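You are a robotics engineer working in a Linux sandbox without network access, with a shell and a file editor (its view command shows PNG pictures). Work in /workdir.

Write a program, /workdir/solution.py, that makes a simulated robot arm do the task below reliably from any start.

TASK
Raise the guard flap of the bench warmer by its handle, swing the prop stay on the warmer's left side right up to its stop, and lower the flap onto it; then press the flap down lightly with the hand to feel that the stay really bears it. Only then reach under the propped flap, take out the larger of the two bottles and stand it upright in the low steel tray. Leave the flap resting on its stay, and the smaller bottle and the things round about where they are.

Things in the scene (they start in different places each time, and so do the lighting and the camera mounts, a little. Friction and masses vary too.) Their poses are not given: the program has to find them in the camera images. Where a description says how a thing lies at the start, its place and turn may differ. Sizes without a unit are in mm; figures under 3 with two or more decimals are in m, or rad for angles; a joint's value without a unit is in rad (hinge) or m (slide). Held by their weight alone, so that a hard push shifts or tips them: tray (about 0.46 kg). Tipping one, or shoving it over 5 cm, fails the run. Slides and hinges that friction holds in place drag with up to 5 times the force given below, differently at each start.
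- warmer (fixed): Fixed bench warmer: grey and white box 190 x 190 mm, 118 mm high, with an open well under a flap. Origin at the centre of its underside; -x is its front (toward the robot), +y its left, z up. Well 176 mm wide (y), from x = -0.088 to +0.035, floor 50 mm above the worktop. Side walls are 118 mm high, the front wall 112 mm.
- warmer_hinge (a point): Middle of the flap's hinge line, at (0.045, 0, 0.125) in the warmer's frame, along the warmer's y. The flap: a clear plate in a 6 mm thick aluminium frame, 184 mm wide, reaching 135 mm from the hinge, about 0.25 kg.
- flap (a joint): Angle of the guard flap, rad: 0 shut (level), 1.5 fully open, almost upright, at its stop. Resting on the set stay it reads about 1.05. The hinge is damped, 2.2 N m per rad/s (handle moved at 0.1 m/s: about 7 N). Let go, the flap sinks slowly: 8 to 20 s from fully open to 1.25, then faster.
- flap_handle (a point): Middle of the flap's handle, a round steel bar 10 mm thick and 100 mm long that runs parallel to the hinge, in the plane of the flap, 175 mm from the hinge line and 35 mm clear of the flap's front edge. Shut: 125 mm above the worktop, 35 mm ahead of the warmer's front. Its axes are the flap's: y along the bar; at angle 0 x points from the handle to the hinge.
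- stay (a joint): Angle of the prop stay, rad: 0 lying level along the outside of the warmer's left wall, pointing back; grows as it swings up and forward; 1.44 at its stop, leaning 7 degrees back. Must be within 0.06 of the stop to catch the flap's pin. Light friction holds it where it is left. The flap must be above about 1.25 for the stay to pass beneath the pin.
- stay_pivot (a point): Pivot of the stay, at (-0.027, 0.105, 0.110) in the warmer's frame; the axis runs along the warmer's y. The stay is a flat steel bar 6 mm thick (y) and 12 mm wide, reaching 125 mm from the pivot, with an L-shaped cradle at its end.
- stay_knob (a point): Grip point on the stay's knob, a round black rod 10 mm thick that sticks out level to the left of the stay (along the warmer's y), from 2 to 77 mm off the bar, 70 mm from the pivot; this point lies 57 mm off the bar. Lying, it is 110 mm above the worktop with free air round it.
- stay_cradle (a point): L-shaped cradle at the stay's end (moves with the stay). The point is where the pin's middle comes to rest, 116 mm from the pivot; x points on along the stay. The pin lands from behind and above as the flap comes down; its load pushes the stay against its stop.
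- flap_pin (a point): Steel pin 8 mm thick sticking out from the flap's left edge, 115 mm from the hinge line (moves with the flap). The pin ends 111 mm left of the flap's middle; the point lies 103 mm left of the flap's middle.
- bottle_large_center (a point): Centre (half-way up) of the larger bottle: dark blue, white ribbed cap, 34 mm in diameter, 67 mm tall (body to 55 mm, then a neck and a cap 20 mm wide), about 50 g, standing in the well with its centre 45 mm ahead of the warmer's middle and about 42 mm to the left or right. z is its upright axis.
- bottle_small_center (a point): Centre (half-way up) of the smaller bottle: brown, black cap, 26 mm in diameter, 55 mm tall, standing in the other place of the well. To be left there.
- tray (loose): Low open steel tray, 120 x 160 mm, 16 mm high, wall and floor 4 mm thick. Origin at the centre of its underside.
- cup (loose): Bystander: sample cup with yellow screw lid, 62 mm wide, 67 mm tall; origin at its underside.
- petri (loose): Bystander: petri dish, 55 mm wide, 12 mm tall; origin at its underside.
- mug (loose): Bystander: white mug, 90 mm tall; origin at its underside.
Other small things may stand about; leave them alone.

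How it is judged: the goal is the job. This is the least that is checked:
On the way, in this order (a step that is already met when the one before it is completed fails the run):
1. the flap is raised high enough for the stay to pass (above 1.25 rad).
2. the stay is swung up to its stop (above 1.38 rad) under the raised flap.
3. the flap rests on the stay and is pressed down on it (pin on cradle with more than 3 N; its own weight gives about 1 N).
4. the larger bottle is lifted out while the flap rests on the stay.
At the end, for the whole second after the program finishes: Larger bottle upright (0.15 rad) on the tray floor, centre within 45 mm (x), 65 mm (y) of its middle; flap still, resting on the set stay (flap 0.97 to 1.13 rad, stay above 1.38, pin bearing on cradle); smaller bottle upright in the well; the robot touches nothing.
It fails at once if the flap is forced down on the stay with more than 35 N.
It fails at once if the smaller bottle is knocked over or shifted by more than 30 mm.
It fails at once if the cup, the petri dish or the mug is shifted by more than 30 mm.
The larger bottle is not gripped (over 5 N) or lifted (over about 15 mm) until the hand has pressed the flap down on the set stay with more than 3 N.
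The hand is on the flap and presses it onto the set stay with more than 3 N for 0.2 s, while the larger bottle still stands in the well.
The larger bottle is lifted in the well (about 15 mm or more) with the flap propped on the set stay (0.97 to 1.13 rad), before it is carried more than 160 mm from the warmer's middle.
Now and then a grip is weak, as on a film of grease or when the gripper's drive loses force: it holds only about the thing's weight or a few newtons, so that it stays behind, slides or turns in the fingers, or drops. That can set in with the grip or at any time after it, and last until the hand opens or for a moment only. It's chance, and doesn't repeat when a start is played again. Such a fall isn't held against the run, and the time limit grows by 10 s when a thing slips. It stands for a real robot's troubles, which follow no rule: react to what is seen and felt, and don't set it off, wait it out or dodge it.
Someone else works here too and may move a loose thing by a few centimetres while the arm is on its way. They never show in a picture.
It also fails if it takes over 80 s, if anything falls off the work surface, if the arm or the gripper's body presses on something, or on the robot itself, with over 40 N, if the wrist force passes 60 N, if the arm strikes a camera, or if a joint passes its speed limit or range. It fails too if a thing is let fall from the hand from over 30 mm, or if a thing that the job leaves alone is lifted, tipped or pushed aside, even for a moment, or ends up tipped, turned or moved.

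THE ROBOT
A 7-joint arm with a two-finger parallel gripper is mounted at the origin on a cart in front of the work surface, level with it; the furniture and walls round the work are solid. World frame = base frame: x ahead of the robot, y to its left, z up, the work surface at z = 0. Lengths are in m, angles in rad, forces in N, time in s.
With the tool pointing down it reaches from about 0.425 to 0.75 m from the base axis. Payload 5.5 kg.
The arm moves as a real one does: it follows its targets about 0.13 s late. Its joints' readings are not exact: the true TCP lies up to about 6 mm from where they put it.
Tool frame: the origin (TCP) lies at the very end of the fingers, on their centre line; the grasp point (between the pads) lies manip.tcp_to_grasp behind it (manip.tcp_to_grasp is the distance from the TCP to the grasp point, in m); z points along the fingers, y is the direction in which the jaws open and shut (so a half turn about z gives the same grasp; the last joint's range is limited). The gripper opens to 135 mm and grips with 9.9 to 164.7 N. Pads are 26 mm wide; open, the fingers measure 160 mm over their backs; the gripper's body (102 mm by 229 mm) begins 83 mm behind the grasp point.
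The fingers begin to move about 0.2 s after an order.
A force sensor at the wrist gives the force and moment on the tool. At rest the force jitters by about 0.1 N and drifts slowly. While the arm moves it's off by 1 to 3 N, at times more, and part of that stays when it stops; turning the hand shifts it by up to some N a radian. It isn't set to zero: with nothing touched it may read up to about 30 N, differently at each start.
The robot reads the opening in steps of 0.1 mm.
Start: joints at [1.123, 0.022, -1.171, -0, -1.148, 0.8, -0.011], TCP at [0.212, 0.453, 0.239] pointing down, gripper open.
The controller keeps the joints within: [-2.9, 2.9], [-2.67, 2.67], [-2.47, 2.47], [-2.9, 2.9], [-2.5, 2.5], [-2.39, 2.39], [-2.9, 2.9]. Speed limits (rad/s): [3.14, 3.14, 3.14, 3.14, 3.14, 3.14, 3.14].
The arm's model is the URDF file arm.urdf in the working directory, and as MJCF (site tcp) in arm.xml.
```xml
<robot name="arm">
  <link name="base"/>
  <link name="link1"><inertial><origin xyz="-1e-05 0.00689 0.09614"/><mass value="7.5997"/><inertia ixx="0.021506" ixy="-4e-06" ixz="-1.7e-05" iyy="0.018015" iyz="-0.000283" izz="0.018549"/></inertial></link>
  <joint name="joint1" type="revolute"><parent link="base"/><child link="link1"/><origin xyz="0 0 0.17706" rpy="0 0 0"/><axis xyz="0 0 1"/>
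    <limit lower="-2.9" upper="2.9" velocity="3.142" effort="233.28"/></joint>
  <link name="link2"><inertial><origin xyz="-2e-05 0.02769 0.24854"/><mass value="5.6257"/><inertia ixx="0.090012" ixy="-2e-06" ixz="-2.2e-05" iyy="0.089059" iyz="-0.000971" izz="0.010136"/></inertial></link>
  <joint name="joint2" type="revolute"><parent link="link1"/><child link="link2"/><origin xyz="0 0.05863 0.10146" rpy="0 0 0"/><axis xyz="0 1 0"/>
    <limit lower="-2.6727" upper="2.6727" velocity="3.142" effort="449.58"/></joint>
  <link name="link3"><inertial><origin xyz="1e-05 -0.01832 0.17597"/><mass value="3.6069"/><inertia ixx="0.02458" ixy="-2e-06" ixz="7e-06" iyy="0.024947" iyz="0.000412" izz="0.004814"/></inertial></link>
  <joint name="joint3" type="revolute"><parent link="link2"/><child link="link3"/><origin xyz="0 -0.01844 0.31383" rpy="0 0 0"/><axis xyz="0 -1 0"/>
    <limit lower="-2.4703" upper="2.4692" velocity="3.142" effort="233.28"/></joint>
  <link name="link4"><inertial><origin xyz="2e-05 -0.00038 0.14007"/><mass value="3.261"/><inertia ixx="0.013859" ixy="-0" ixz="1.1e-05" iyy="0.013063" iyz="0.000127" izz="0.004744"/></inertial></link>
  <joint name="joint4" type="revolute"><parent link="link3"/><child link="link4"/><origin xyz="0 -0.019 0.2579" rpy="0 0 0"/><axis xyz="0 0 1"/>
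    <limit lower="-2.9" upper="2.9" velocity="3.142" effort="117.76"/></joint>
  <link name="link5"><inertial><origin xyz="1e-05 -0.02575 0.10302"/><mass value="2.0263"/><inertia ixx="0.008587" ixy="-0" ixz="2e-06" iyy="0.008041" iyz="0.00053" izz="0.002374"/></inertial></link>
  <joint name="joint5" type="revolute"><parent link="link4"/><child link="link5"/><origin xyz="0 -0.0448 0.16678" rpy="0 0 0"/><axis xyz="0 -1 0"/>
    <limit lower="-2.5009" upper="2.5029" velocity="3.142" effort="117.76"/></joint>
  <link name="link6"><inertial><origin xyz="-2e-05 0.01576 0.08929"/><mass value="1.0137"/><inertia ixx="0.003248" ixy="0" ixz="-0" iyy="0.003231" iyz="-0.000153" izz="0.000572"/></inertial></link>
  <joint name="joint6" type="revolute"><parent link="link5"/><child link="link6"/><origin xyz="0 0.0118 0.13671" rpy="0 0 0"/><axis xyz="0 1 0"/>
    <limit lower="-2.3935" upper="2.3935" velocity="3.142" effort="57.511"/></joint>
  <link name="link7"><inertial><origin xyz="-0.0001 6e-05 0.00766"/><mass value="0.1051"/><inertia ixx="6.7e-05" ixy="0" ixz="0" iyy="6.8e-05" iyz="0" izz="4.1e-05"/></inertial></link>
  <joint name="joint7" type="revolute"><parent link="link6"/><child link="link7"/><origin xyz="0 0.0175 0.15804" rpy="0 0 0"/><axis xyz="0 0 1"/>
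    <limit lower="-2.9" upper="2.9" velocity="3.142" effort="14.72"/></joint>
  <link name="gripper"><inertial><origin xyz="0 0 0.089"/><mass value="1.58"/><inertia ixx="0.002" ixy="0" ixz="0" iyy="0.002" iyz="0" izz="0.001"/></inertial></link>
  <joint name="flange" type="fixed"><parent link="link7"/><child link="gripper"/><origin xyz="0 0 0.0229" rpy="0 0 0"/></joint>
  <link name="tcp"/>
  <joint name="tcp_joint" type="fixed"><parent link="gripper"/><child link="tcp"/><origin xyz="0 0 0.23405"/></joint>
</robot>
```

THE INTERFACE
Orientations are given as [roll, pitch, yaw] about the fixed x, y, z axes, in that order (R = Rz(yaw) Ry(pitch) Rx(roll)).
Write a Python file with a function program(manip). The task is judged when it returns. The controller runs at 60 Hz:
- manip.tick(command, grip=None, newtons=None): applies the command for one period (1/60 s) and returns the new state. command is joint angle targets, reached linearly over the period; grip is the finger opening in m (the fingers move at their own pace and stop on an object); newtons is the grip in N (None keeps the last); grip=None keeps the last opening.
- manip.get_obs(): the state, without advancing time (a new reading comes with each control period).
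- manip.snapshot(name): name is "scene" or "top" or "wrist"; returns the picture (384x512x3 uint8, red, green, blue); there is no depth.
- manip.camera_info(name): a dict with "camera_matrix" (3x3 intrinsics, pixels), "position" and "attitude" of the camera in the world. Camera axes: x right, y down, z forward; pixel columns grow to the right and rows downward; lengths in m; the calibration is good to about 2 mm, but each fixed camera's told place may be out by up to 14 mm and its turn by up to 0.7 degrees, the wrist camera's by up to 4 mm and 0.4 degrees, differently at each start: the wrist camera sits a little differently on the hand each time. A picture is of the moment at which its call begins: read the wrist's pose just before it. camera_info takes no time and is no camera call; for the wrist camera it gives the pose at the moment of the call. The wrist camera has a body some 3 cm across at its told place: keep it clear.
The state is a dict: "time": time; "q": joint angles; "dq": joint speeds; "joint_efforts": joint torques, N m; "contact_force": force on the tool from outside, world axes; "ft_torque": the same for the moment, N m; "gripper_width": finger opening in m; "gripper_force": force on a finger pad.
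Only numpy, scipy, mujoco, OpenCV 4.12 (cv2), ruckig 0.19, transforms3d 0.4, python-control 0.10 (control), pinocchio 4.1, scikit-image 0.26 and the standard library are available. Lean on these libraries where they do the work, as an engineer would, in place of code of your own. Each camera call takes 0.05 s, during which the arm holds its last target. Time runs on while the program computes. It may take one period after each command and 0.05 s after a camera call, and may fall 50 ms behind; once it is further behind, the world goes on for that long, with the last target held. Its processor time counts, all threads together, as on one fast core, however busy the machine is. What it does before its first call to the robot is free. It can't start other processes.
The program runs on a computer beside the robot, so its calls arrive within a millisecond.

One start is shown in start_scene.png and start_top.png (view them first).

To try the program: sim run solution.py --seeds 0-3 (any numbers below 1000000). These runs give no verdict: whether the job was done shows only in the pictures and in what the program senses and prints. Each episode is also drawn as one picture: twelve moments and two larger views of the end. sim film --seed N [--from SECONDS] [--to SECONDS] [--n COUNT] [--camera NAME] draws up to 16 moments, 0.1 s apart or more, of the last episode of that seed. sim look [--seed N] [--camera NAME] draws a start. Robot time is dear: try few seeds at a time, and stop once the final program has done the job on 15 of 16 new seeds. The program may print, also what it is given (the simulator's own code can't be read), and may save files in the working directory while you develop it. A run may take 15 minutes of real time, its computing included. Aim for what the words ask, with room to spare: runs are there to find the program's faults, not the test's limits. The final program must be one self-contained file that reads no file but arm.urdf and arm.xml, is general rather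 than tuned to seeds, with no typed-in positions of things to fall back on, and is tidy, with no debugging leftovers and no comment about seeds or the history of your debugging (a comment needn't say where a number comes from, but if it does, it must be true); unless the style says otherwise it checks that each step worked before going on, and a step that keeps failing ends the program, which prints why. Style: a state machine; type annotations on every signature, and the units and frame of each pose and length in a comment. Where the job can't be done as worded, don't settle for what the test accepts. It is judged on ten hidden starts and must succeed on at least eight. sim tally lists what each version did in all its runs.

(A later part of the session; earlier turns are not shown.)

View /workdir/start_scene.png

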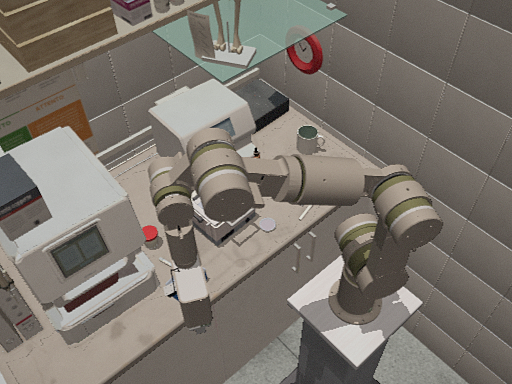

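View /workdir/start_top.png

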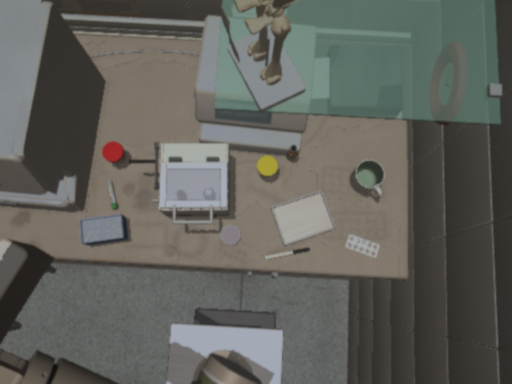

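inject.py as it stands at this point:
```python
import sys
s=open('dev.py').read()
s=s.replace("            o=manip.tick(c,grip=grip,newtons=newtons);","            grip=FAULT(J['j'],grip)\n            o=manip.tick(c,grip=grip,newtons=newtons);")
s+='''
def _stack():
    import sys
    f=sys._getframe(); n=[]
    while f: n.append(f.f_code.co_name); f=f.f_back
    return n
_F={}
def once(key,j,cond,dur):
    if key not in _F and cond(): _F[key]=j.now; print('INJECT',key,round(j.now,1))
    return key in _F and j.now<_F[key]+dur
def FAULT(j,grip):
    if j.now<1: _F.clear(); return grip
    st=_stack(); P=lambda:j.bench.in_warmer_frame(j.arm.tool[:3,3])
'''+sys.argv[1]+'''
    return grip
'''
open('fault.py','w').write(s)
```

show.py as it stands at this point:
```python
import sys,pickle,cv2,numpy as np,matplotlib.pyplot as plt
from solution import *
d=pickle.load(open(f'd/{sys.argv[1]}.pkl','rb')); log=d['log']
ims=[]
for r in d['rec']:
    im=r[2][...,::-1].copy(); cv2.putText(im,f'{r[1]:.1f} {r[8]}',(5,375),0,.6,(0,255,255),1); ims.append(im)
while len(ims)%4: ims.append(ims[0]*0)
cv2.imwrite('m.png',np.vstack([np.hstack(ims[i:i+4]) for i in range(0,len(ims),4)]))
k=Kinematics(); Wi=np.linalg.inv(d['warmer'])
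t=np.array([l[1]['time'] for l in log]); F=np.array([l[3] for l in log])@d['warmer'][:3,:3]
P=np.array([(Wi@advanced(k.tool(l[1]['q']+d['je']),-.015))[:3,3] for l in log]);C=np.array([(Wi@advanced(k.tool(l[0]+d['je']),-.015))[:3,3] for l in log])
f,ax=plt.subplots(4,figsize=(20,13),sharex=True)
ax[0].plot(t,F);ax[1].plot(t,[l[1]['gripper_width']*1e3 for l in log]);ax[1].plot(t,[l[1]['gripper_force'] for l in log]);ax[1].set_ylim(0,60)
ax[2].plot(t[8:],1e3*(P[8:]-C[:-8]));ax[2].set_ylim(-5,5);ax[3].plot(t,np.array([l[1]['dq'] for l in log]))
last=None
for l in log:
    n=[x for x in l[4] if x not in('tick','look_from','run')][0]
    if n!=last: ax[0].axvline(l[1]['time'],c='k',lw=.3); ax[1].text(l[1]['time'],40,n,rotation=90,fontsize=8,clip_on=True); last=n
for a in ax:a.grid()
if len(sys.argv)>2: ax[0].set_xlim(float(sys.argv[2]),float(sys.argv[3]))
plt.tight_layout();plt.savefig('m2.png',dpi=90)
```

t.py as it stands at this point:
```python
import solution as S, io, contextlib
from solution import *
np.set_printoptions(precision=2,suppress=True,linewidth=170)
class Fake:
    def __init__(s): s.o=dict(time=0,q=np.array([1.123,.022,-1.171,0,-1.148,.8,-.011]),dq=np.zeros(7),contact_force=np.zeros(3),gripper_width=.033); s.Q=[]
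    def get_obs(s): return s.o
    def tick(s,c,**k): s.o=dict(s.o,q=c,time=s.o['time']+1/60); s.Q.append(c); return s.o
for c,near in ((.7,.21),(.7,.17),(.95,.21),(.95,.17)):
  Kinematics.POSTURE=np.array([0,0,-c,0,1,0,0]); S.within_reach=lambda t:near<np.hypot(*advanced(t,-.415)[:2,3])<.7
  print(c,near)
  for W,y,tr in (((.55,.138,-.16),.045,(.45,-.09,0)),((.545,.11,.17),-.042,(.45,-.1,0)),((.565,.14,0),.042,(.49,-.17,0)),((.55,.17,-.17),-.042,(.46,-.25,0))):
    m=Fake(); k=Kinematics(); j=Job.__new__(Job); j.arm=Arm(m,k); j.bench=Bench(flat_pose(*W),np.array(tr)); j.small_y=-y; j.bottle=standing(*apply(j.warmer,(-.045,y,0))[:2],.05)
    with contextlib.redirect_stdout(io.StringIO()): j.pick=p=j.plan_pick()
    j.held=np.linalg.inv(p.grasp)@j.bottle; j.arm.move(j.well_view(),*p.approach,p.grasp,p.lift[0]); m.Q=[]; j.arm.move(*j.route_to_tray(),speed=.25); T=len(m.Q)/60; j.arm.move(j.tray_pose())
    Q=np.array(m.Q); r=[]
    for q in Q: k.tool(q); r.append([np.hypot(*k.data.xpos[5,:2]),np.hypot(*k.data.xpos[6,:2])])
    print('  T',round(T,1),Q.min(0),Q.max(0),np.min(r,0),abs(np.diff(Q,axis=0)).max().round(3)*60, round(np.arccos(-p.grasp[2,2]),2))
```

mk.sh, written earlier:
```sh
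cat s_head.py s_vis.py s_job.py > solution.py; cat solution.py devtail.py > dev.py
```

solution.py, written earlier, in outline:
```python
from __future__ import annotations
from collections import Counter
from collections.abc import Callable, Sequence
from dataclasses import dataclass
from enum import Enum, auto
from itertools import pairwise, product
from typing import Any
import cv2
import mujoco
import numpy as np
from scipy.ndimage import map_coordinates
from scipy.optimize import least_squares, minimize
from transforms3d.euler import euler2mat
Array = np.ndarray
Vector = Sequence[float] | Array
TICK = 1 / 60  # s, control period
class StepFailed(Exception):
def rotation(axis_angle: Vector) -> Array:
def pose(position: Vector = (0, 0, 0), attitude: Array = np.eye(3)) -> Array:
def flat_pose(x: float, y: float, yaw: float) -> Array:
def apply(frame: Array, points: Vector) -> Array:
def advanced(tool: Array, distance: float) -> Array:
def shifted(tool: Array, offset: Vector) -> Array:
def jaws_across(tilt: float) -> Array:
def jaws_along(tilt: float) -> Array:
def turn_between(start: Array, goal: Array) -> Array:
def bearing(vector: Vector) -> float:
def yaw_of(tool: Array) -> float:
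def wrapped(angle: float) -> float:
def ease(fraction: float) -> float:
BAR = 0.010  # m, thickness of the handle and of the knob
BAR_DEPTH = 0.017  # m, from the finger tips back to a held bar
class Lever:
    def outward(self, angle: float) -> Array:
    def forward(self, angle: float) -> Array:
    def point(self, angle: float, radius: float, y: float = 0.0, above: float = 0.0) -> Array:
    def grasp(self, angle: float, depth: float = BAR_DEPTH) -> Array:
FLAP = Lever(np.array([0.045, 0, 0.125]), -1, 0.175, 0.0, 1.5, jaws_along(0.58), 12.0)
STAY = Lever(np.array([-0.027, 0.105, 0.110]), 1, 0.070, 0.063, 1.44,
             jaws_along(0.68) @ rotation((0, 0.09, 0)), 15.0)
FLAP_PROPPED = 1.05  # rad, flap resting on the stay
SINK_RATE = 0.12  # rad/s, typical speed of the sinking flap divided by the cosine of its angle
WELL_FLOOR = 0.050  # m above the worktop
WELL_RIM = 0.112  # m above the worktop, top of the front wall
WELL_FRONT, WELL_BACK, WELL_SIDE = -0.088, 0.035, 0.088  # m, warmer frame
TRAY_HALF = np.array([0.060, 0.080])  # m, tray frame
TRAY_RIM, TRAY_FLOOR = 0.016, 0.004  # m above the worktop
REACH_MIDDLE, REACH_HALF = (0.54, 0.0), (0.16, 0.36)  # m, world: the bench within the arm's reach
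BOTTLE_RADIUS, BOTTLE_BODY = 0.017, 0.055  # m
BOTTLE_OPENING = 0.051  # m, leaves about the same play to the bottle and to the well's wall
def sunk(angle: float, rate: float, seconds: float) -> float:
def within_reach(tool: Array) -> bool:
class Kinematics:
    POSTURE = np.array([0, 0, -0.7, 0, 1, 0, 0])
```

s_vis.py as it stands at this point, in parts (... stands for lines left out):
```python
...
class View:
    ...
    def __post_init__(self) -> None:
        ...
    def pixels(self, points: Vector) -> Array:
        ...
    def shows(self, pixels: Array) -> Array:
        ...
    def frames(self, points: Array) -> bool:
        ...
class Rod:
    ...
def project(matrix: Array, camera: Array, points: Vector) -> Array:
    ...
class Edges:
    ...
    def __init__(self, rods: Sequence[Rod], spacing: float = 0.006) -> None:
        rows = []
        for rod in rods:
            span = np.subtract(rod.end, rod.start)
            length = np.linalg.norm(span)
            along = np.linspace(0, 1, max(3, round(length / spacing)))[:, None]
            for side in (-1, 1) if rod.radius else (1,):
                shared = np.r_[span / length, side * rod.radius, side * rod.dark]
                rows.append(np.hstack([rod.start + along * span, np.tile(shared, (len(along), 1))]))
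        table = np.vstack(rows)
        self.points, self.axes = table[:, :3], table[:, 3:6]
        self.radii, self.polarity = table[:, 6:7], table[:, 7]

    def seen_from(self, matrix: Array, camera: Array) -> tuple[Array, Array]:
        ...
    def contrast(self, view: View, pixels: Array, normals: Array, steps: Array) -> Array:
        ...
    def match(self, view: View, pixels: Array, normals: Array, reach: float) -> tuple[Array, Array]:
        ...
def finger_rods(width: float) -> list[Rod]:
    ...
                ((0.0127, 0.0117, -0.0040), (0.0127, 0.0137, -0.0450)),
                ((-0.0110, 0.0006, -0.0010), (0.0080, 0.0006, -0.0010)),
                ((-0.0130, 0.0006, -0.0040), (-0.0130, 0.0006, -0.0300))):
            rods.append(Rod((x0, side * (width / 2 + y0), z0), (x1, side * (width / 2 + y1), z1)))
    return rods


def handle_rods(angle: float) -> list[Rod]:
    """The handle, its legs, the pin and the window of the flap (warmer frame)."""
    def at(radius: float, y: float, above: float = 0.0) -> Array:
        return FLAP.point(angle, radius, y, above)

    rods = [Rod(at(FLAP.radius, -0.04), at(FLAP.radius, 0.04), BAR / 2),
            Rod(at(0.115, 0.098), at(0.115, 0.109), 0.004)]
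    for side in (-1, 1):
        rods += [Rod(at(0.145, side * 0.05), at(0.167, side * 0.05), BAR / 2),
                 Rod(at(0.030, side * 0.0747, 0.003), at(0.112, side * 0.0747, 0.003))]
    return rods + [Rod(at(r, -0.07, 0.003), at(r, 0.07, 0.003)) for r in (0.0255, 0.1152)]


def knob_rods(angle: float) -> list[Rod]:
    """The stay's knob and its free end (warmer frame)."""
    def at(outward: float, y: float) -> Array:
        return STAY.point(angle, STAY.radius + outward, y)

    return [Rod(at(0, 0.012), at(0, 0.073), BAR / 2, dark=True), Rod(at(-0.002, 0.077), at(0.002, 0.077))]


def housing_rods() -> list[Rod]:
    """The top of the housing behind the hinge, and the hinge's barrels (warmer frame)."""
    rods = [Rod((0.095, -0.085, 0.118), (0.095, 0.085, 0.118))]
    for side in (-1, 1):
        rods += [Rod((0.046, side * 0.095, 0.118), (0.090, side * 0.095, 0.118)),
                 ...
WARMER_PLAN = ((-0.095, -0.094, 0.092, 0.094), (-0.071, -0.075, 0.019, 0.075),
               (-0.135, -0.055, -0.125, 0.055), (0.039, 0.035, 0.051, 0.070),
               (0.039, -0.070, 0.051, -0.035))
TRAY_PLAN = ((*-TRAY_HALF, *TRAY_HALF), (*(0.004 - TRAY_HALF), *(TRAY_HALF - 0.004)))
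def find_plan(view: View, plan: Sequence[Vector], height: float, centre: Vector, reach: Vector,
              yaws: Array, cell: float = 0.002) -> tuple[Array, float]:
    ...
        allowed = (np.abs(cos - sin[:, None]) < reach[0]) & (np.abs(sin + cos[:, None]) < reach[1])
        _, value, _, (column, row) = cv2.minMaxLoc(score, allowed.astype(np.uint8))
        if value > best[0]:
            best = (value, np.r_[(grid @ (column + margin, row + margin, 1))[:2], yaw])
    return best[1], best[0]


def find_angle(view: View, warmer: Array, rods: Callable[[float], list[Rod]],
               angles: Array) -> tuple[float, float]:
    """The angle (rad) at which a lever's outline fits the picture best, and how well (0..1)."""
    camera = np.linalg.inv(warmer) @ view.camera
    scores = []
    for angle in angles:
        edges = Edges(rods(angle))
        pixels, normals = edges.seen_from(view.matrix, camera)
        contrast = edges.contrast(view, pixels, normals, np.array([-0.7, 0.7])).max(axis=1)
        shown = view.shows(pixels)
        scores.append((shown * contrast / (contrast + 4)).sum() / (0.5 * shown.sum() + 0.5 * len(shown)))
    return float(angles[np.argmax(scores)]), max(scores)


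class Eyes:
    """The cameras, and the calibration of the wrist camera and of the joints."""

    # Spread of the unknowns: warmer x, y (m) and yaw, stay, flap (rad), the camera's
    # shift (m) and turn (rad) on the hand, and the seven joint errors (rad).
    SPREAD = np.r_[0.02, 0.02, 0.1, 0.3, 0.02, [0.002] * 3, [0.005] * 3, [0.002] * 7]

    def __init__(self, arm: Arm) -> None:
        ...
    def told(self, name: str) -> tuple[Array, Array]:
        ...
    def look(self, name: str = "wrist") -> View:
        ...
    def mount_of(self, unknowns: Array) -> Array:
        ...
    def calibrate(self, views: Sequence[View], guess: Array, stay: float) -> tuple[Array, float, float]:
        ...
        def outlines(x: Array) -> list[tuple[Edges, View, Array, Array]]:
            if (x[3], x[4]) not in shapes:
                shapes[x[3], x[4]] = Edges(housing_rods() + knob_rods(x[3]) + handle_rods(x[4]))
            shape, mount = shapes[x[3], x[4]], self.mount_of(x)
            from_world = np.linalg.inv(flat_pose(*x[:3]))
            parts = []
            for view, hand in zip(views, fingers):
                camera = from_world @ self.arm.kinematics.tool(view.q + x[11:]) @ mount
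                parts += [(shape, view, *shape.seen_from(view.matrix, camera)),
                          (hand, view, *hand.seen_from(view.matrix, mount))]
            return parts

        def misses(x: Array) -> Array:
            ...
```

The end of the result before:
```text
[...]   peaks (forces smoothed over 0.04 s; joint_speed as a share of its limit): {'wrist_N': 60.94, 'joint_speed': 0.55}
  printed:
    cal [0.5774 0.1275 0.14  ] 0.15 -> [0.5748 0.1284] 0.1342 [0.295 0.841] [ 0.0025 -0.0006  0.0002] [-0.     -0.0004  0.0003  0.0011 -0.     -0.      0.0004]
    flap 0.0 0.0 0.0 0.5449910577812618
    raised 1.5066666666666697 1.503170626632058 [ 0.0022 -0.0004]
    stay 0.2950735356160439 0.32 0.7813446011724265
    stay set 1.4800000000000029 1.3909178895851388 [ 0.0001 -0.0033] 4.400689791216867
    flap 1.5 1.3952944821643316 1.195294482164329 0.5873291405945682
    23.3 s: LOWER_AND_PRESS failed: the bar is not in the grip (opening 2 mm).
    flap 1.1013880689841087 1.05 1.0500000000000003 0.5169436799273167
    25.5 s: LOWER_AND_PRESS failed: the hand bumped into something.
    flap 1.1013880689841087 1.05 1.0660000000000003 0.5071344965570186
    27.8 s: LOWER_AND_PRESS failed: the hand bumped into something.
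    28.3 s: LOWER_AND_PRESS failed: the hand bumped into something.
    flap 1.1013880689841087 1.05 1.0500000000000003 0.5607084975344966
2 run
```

```bash
cd /workdir; python inject.py "
    if 'lower_and_press' in st and 'take_handle' in st and 'look_from' not in st: raise KeyError"; sim run fault.py --seeds 14 | grep "flap\|saved"; python show.py r09560; cp m.png a1.png; python show.py r90066; cp m2.png a2.png
```

View /workdir/a1.png

View /workdir/a2.png

```text
    flap 0.0 0.0 0.0 0.5432648307551005
    flap 1.5 1.3942416602640793 1.1942416602640766 0.5914321111943497
    saved r55365
```

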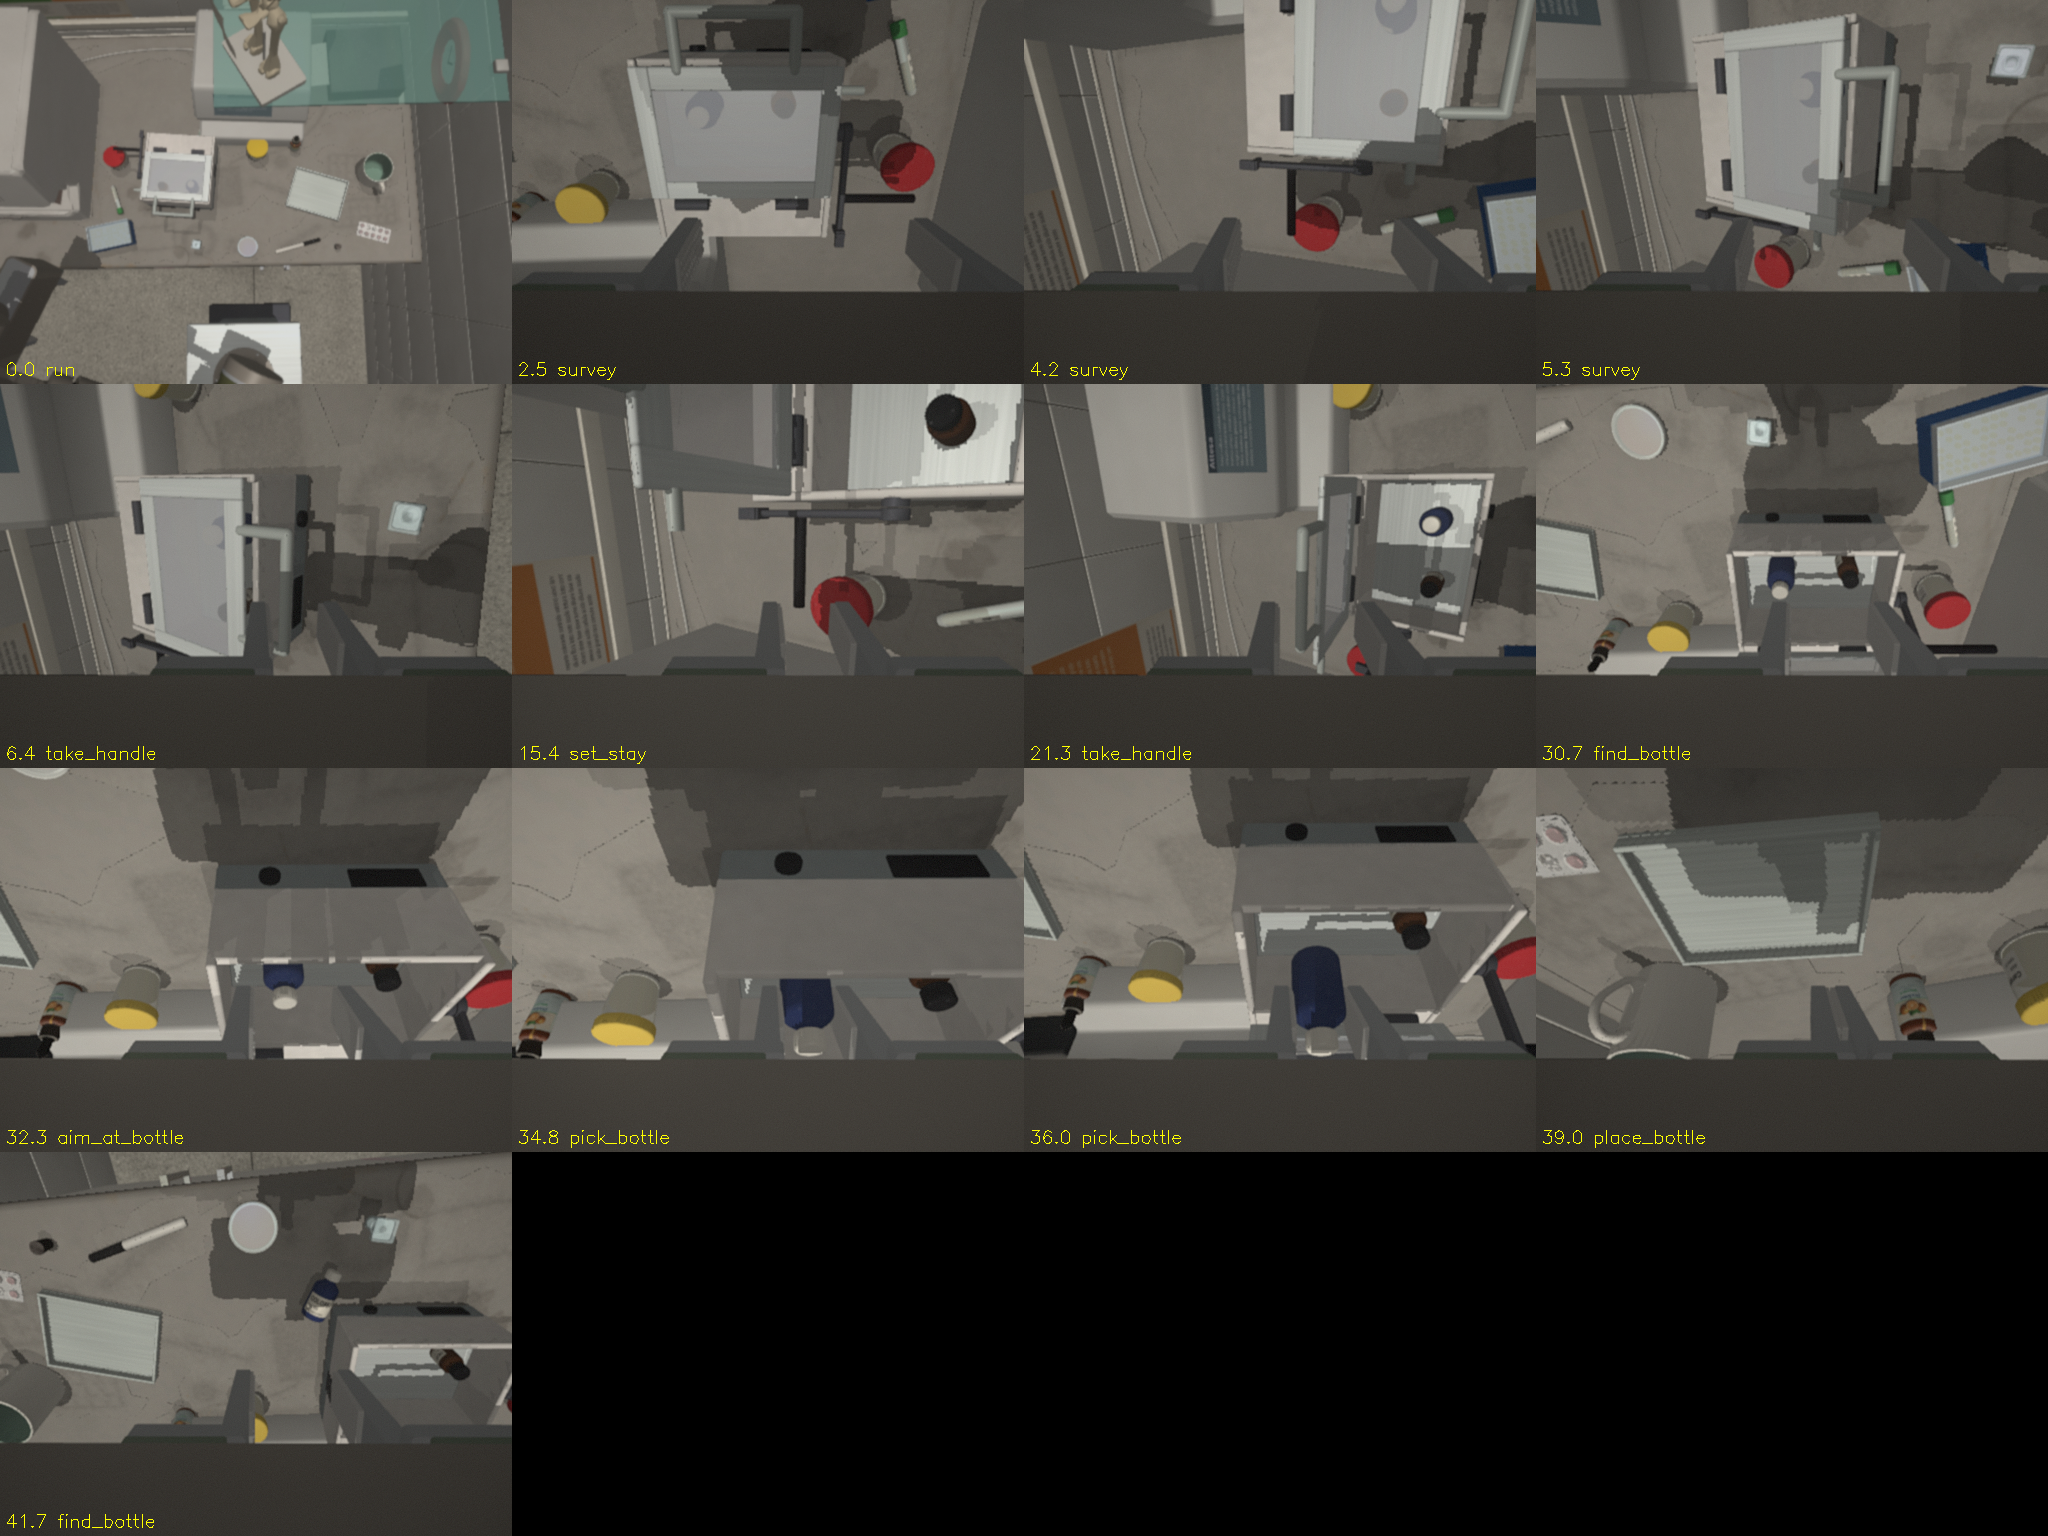

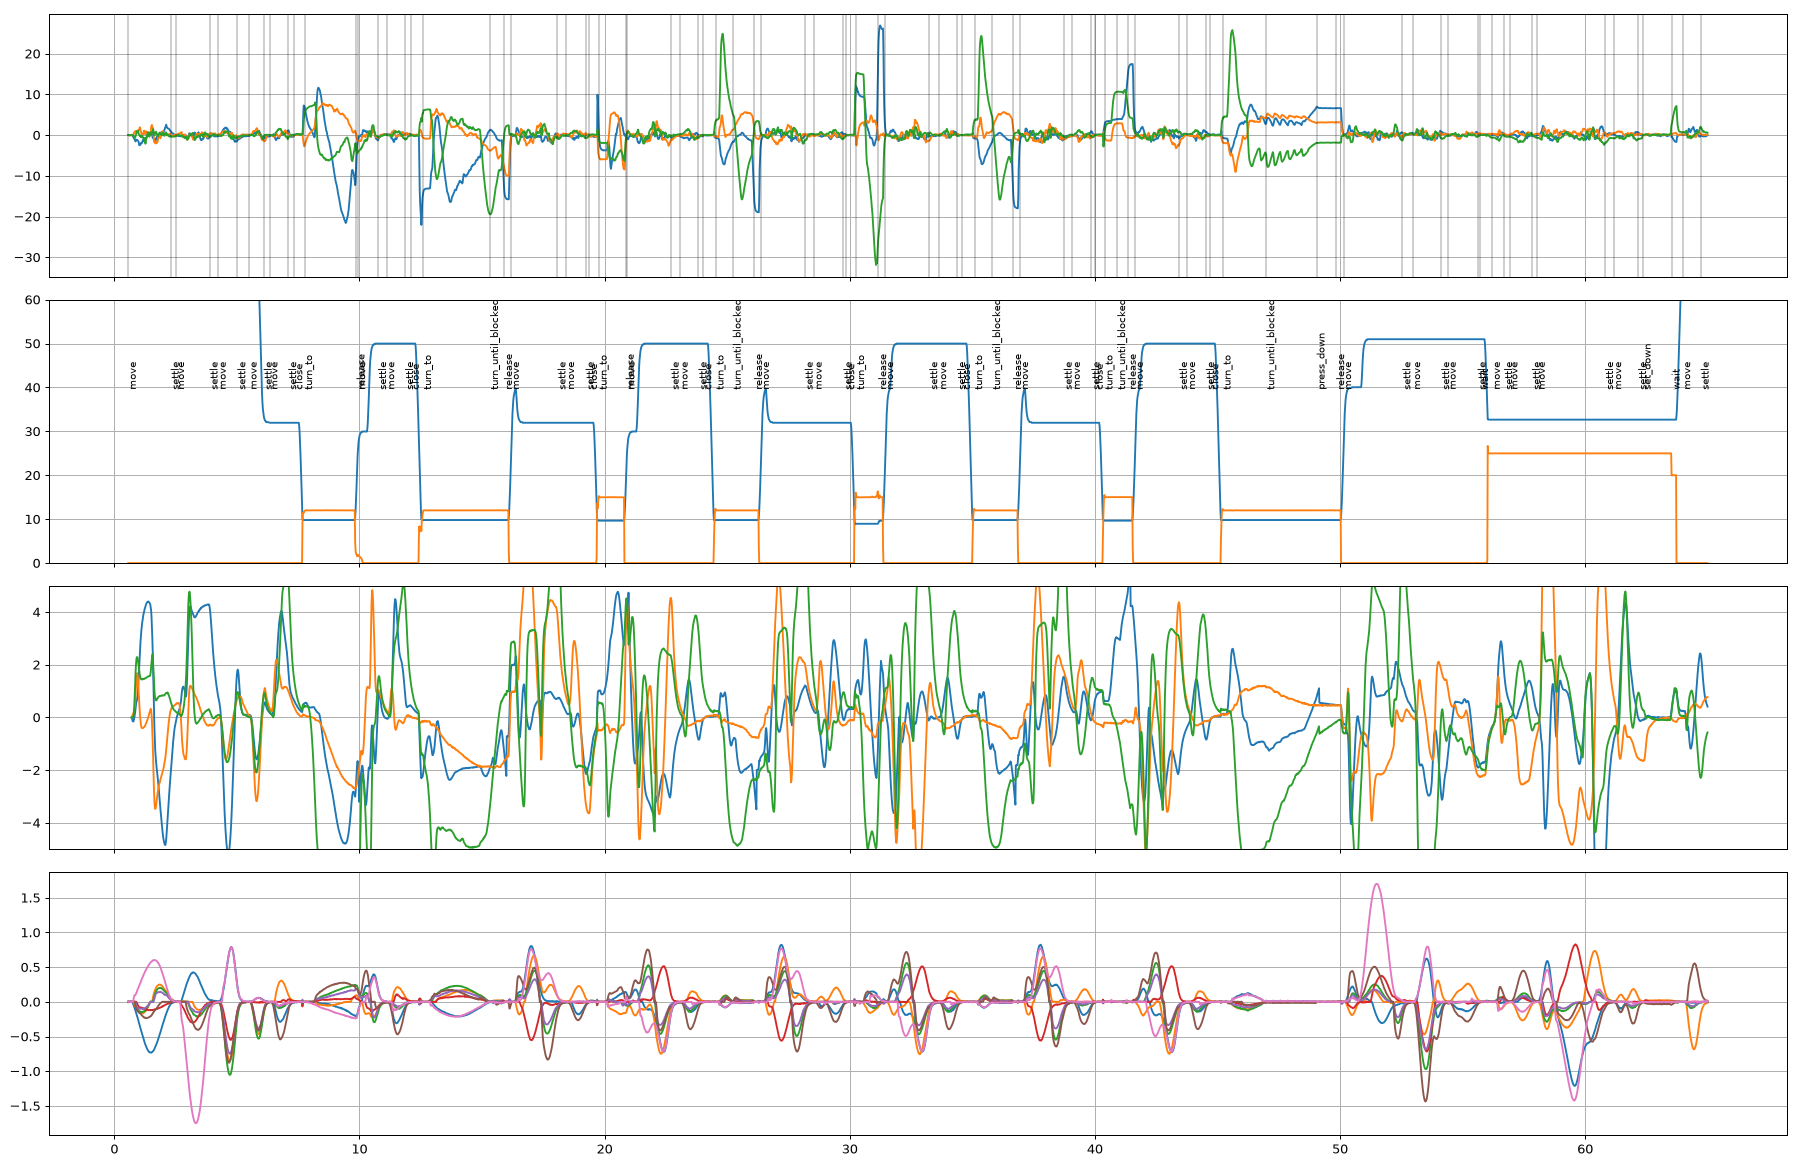

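```bash
cd /workdir; cat > t.py <<'E'
from solution import *
import pickle,glob,matplotlib.pyplot as plt
f,ax=plt.subplots(4,4,figsize=(20,13)); ax=ax.ravel(); n=0; ims=[]
for fn in ['d/r55365.pkl']+sorted(glob.glob('d/r*.pkl')):
  d=pickle.load(open(fn,'rb'))
  for r in d['rec']:
    if r[8]=='take_handle' and r[1]>8 and n<16:
        v=View(*r[2:8]); A=np.arange(0.3 if r[1]<12 else .9,1.5,.004); cam=np.linalg.inv(d['warmer'])@v.camera; S=[]
        for a in A:
            R=handle_rods(a); s=[]
            for rods in (R[:1],[R[2],R[4]],[R[3],R[5],R[6],R[7]],R):
                e=Edges(rods); px,nn=e.seen_from(v.matrix,cam); c=e.contrast(v,px,nn,np.array([-.7,.7])).max(1); sh=v.shows(px); s.append((sh*c/(c+4)).sum()/(.5*sh.sum()+.5*len(sh)))
            S.append(s)
        ax[n].plot(A,S); ax[n].set_title(fn); n+=1
        if n==1:
          for a in (1.194,1.42):
            im=cv2.convertScaleAbs(cv2.resize(v.image[:300,130:480,::-1],None,fx=2.8,fy=2.8,interpolation=cv2.INTER_CUBIC),alpha=1.4)
            for p in Edges(handle_rods(a)).seen_from(v.matrix,cam)[0]: cv2.circle(im,tuple(((p-[130,0]+.5)*2.8).astype(int)),2,(0,0,255),-1)
            ims.append(im)
plt.tight_layout();plt.savefig('m2.png',dpi=85);cv2.imwrite('m.png',np.hstack(ims))
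E
python t.py
```

View /workdir/m.png

View /workdir/m2.png

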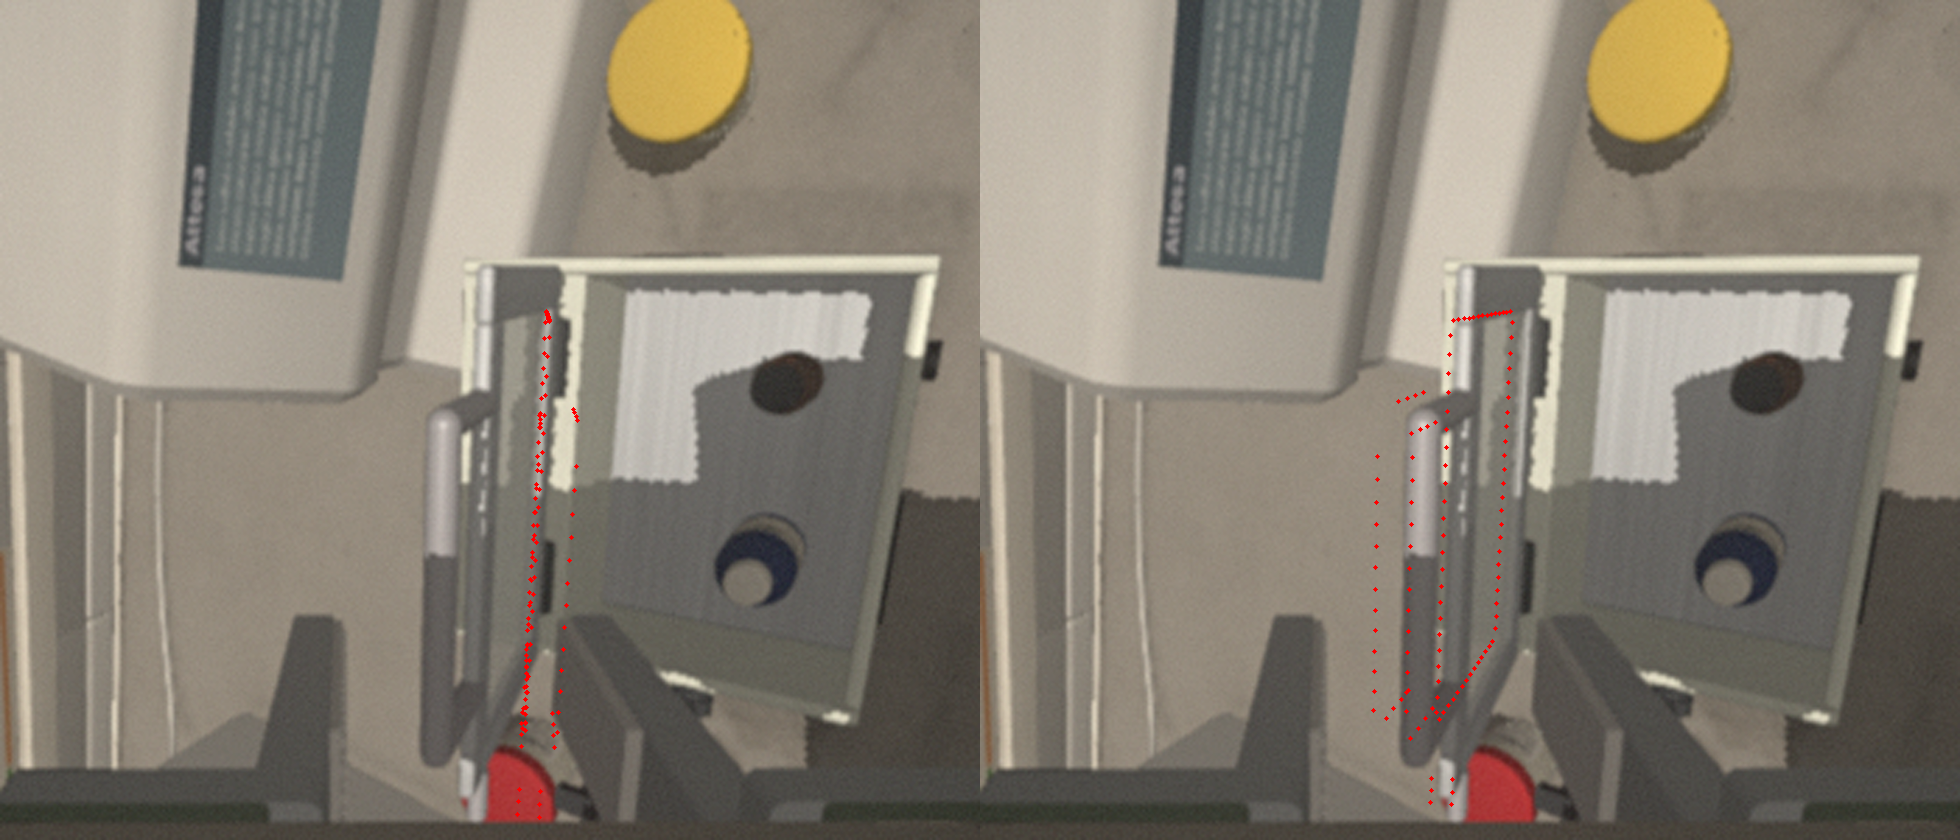

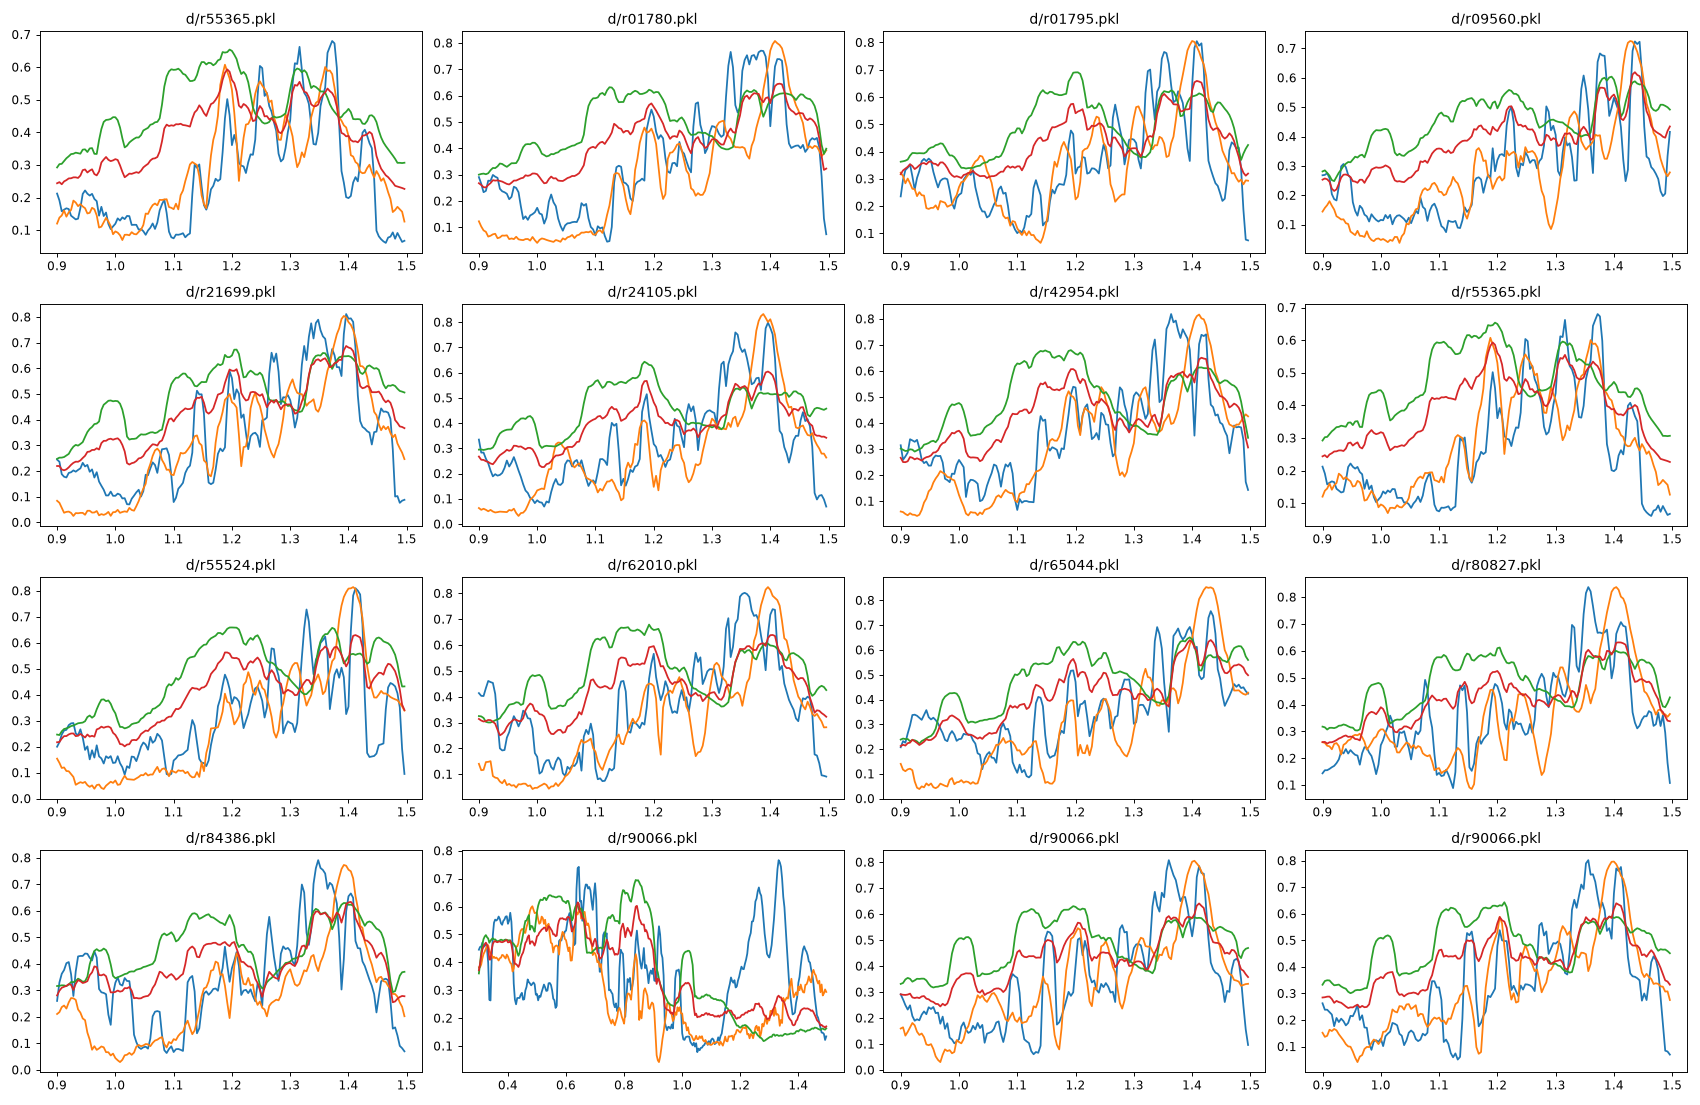

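```bash
cd /workdir; python - <<'E'
def sub(s,a,b):
    assert a in s,a
    return s.replace(a,b)
s=open('s_vis.py').read()
s=sub(s,'''        table = np.vstack(rows)
''','''        table = np.vstack(rows)
        self.firsts = np.cumsum([0] + [len(row) for row in rows[:-1]])  # where each outline begins
''')
a=s.index("def find_angle");b=s.index("class Eyes")
s=s[:a]+'''def find_angle(view: View, warmer: Array, rods: Callable[[float], list[Rod]],
               angles: Array) -> tuple[float, float]:
    """The angle (rad) at which a lever's outlines all fit the picture best, and how well (0..1)."""
    camera = np.linalg.inv(warmer) @ view.camera
    scores = []
    for angle in angles:
        edges = Edges(rods(angle))
        pixels, normals = edges.seen_from(view.matrix, camera)
        contrast = edges.contrast(view, pixels, normals, np.array([-0.8, 0.0, 0.8])).max(axis=1)
        fit = np.where(view.shows(pixels), contrast / (contrast + 5), 0.35)
        each = [part.mean() for part in np.split(fit, edges.firsts[1:])]
        scores.append(np.exp(np.log(np.maximum(each, 0.03)).mean()))
    find_angle.s=scores #DBG
    return float(angles[np.argmax(scores)]), float(max(scores))


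'''+s[b:]
a=s.index("def handle_rods");b=s.index("def knob_rods")
s=s[:a]+'''def handle_rods(angle: float) -> list[Rod]:
    """The flap's handle with its legs and its two ends (warmer frame)."""
    rods = []
    for side in (-1, 1):
        rods += [Rod(FLAP.point(angle, FLAP.radius, side * 0.004), FLAP.point(angle, FLAP.radius, side * 0.04), BAR / 2),
                 Rod(FLAP.point(angle, 0.145, side * 0.05), FLAP.point(angle, 0.167, side * 0.05), BAR / 2),
                 Rod(FLAP.point(angle, FLAP.radius, side * 0.055, -0.002), FLAP.point(angle, FLAP.radius, side * 0.055, 0.002))]
    return rods


def plate_rods(angle: float) -> list[Rod]:
    """The flap's pin and the upper rim of its window (warmer frame)."""
    def at(radius: float, y: float) -> Array:
        return FLAP.point(angle, radius, y, 0.003)

    return [Rod(FLAP.point(angle, 0.115, 0.098), FLAP.point(angle, 0.115, 0.109), 0.004),
            *(Rod(at(0.030, y), at(0.112, y)) for y in (-0.0747, 0.0747)),
            *(Rod(at(radius, -0.07), at(radius, 0.07)) for radius in (0.0255, 0.1152))]


'''+s[b:]
s=sub(s,"handle_rods(x[4]))","handle_rods(x[4]) + plate_rods(x[4]))")
open('s_vis.py','w').write(s)
E
sh mk.sh; cat > t.py <<'E'
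from solution import *
import pickle,glob,matplotlib.pyplot as plt
f,ax=plt.subplots(5,5,figsize=(20,13)); ax=ax.ravel(); n=0;m=0
for fn in sorted(glob.glob('d/r*.pkl')):
  d=pickle.load(open(fn,'rb'))
  for r in d['rec']:
    v=View(*r[2:8])
    if r[8] in('take_handle','reach_handle') and r[1]>8 and n<20:
        A=np.arange(0.3 if r[1]<12 else .9,1.5,.008); find_angle(v,d['warmer'],handle_rods,A); ax[n].plot(A,find_angle.s); ax[n].set_title(fn); n+=1
    elif r[8]=='take_handle':
        A=np.arange(-.1,.4,.008); find_angle(v,d['warmer'],handle_rods,A); ax[20].plot(A,find_angle.s)
    if r[8]=='set_stay':
        A=np.arange(0,1.5,.02); a=find_angle(v,d['warmer'],knob_rods,A); ax[21+m%4].plot(A,find_angle.s); m+=1; print(fn,np.round(a,2))
plt.tight_layout();plt.savefig('m2.png',dpi=85)
E
python t.py
```

View /workdir/m2.png

```text
d/r01780.pkl [0.18 0.88]
d/r01795.pkl [0.24 0.89]
d/r09560.pkl [0.22 0.88]
d/r12965.pkl [0.08 0.87]
d/r21699.pkl [0.4  0.88]
d/r24105.pkl [0.16 0.86]
d/r42954.pkl [0.36 0.81]
d/r55365.pkl [0.32 0.7 ]
d/r55524.pkl [0.32 0.84]
d/r62010.pkl [0.4  0.84]
d/r65044.pkl [0.3  0.88]
d/r80827.pkl [0.34 0.86]
d/r84386.pkl [0.36 0.81]
d/r90066.pkl [0.18 0.88]
d/r90066.pkl [0.84 0.74]
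d/r90066.pkl [1.42 0.8 ]
d/r94225.pkl [0.34 0.83]
```

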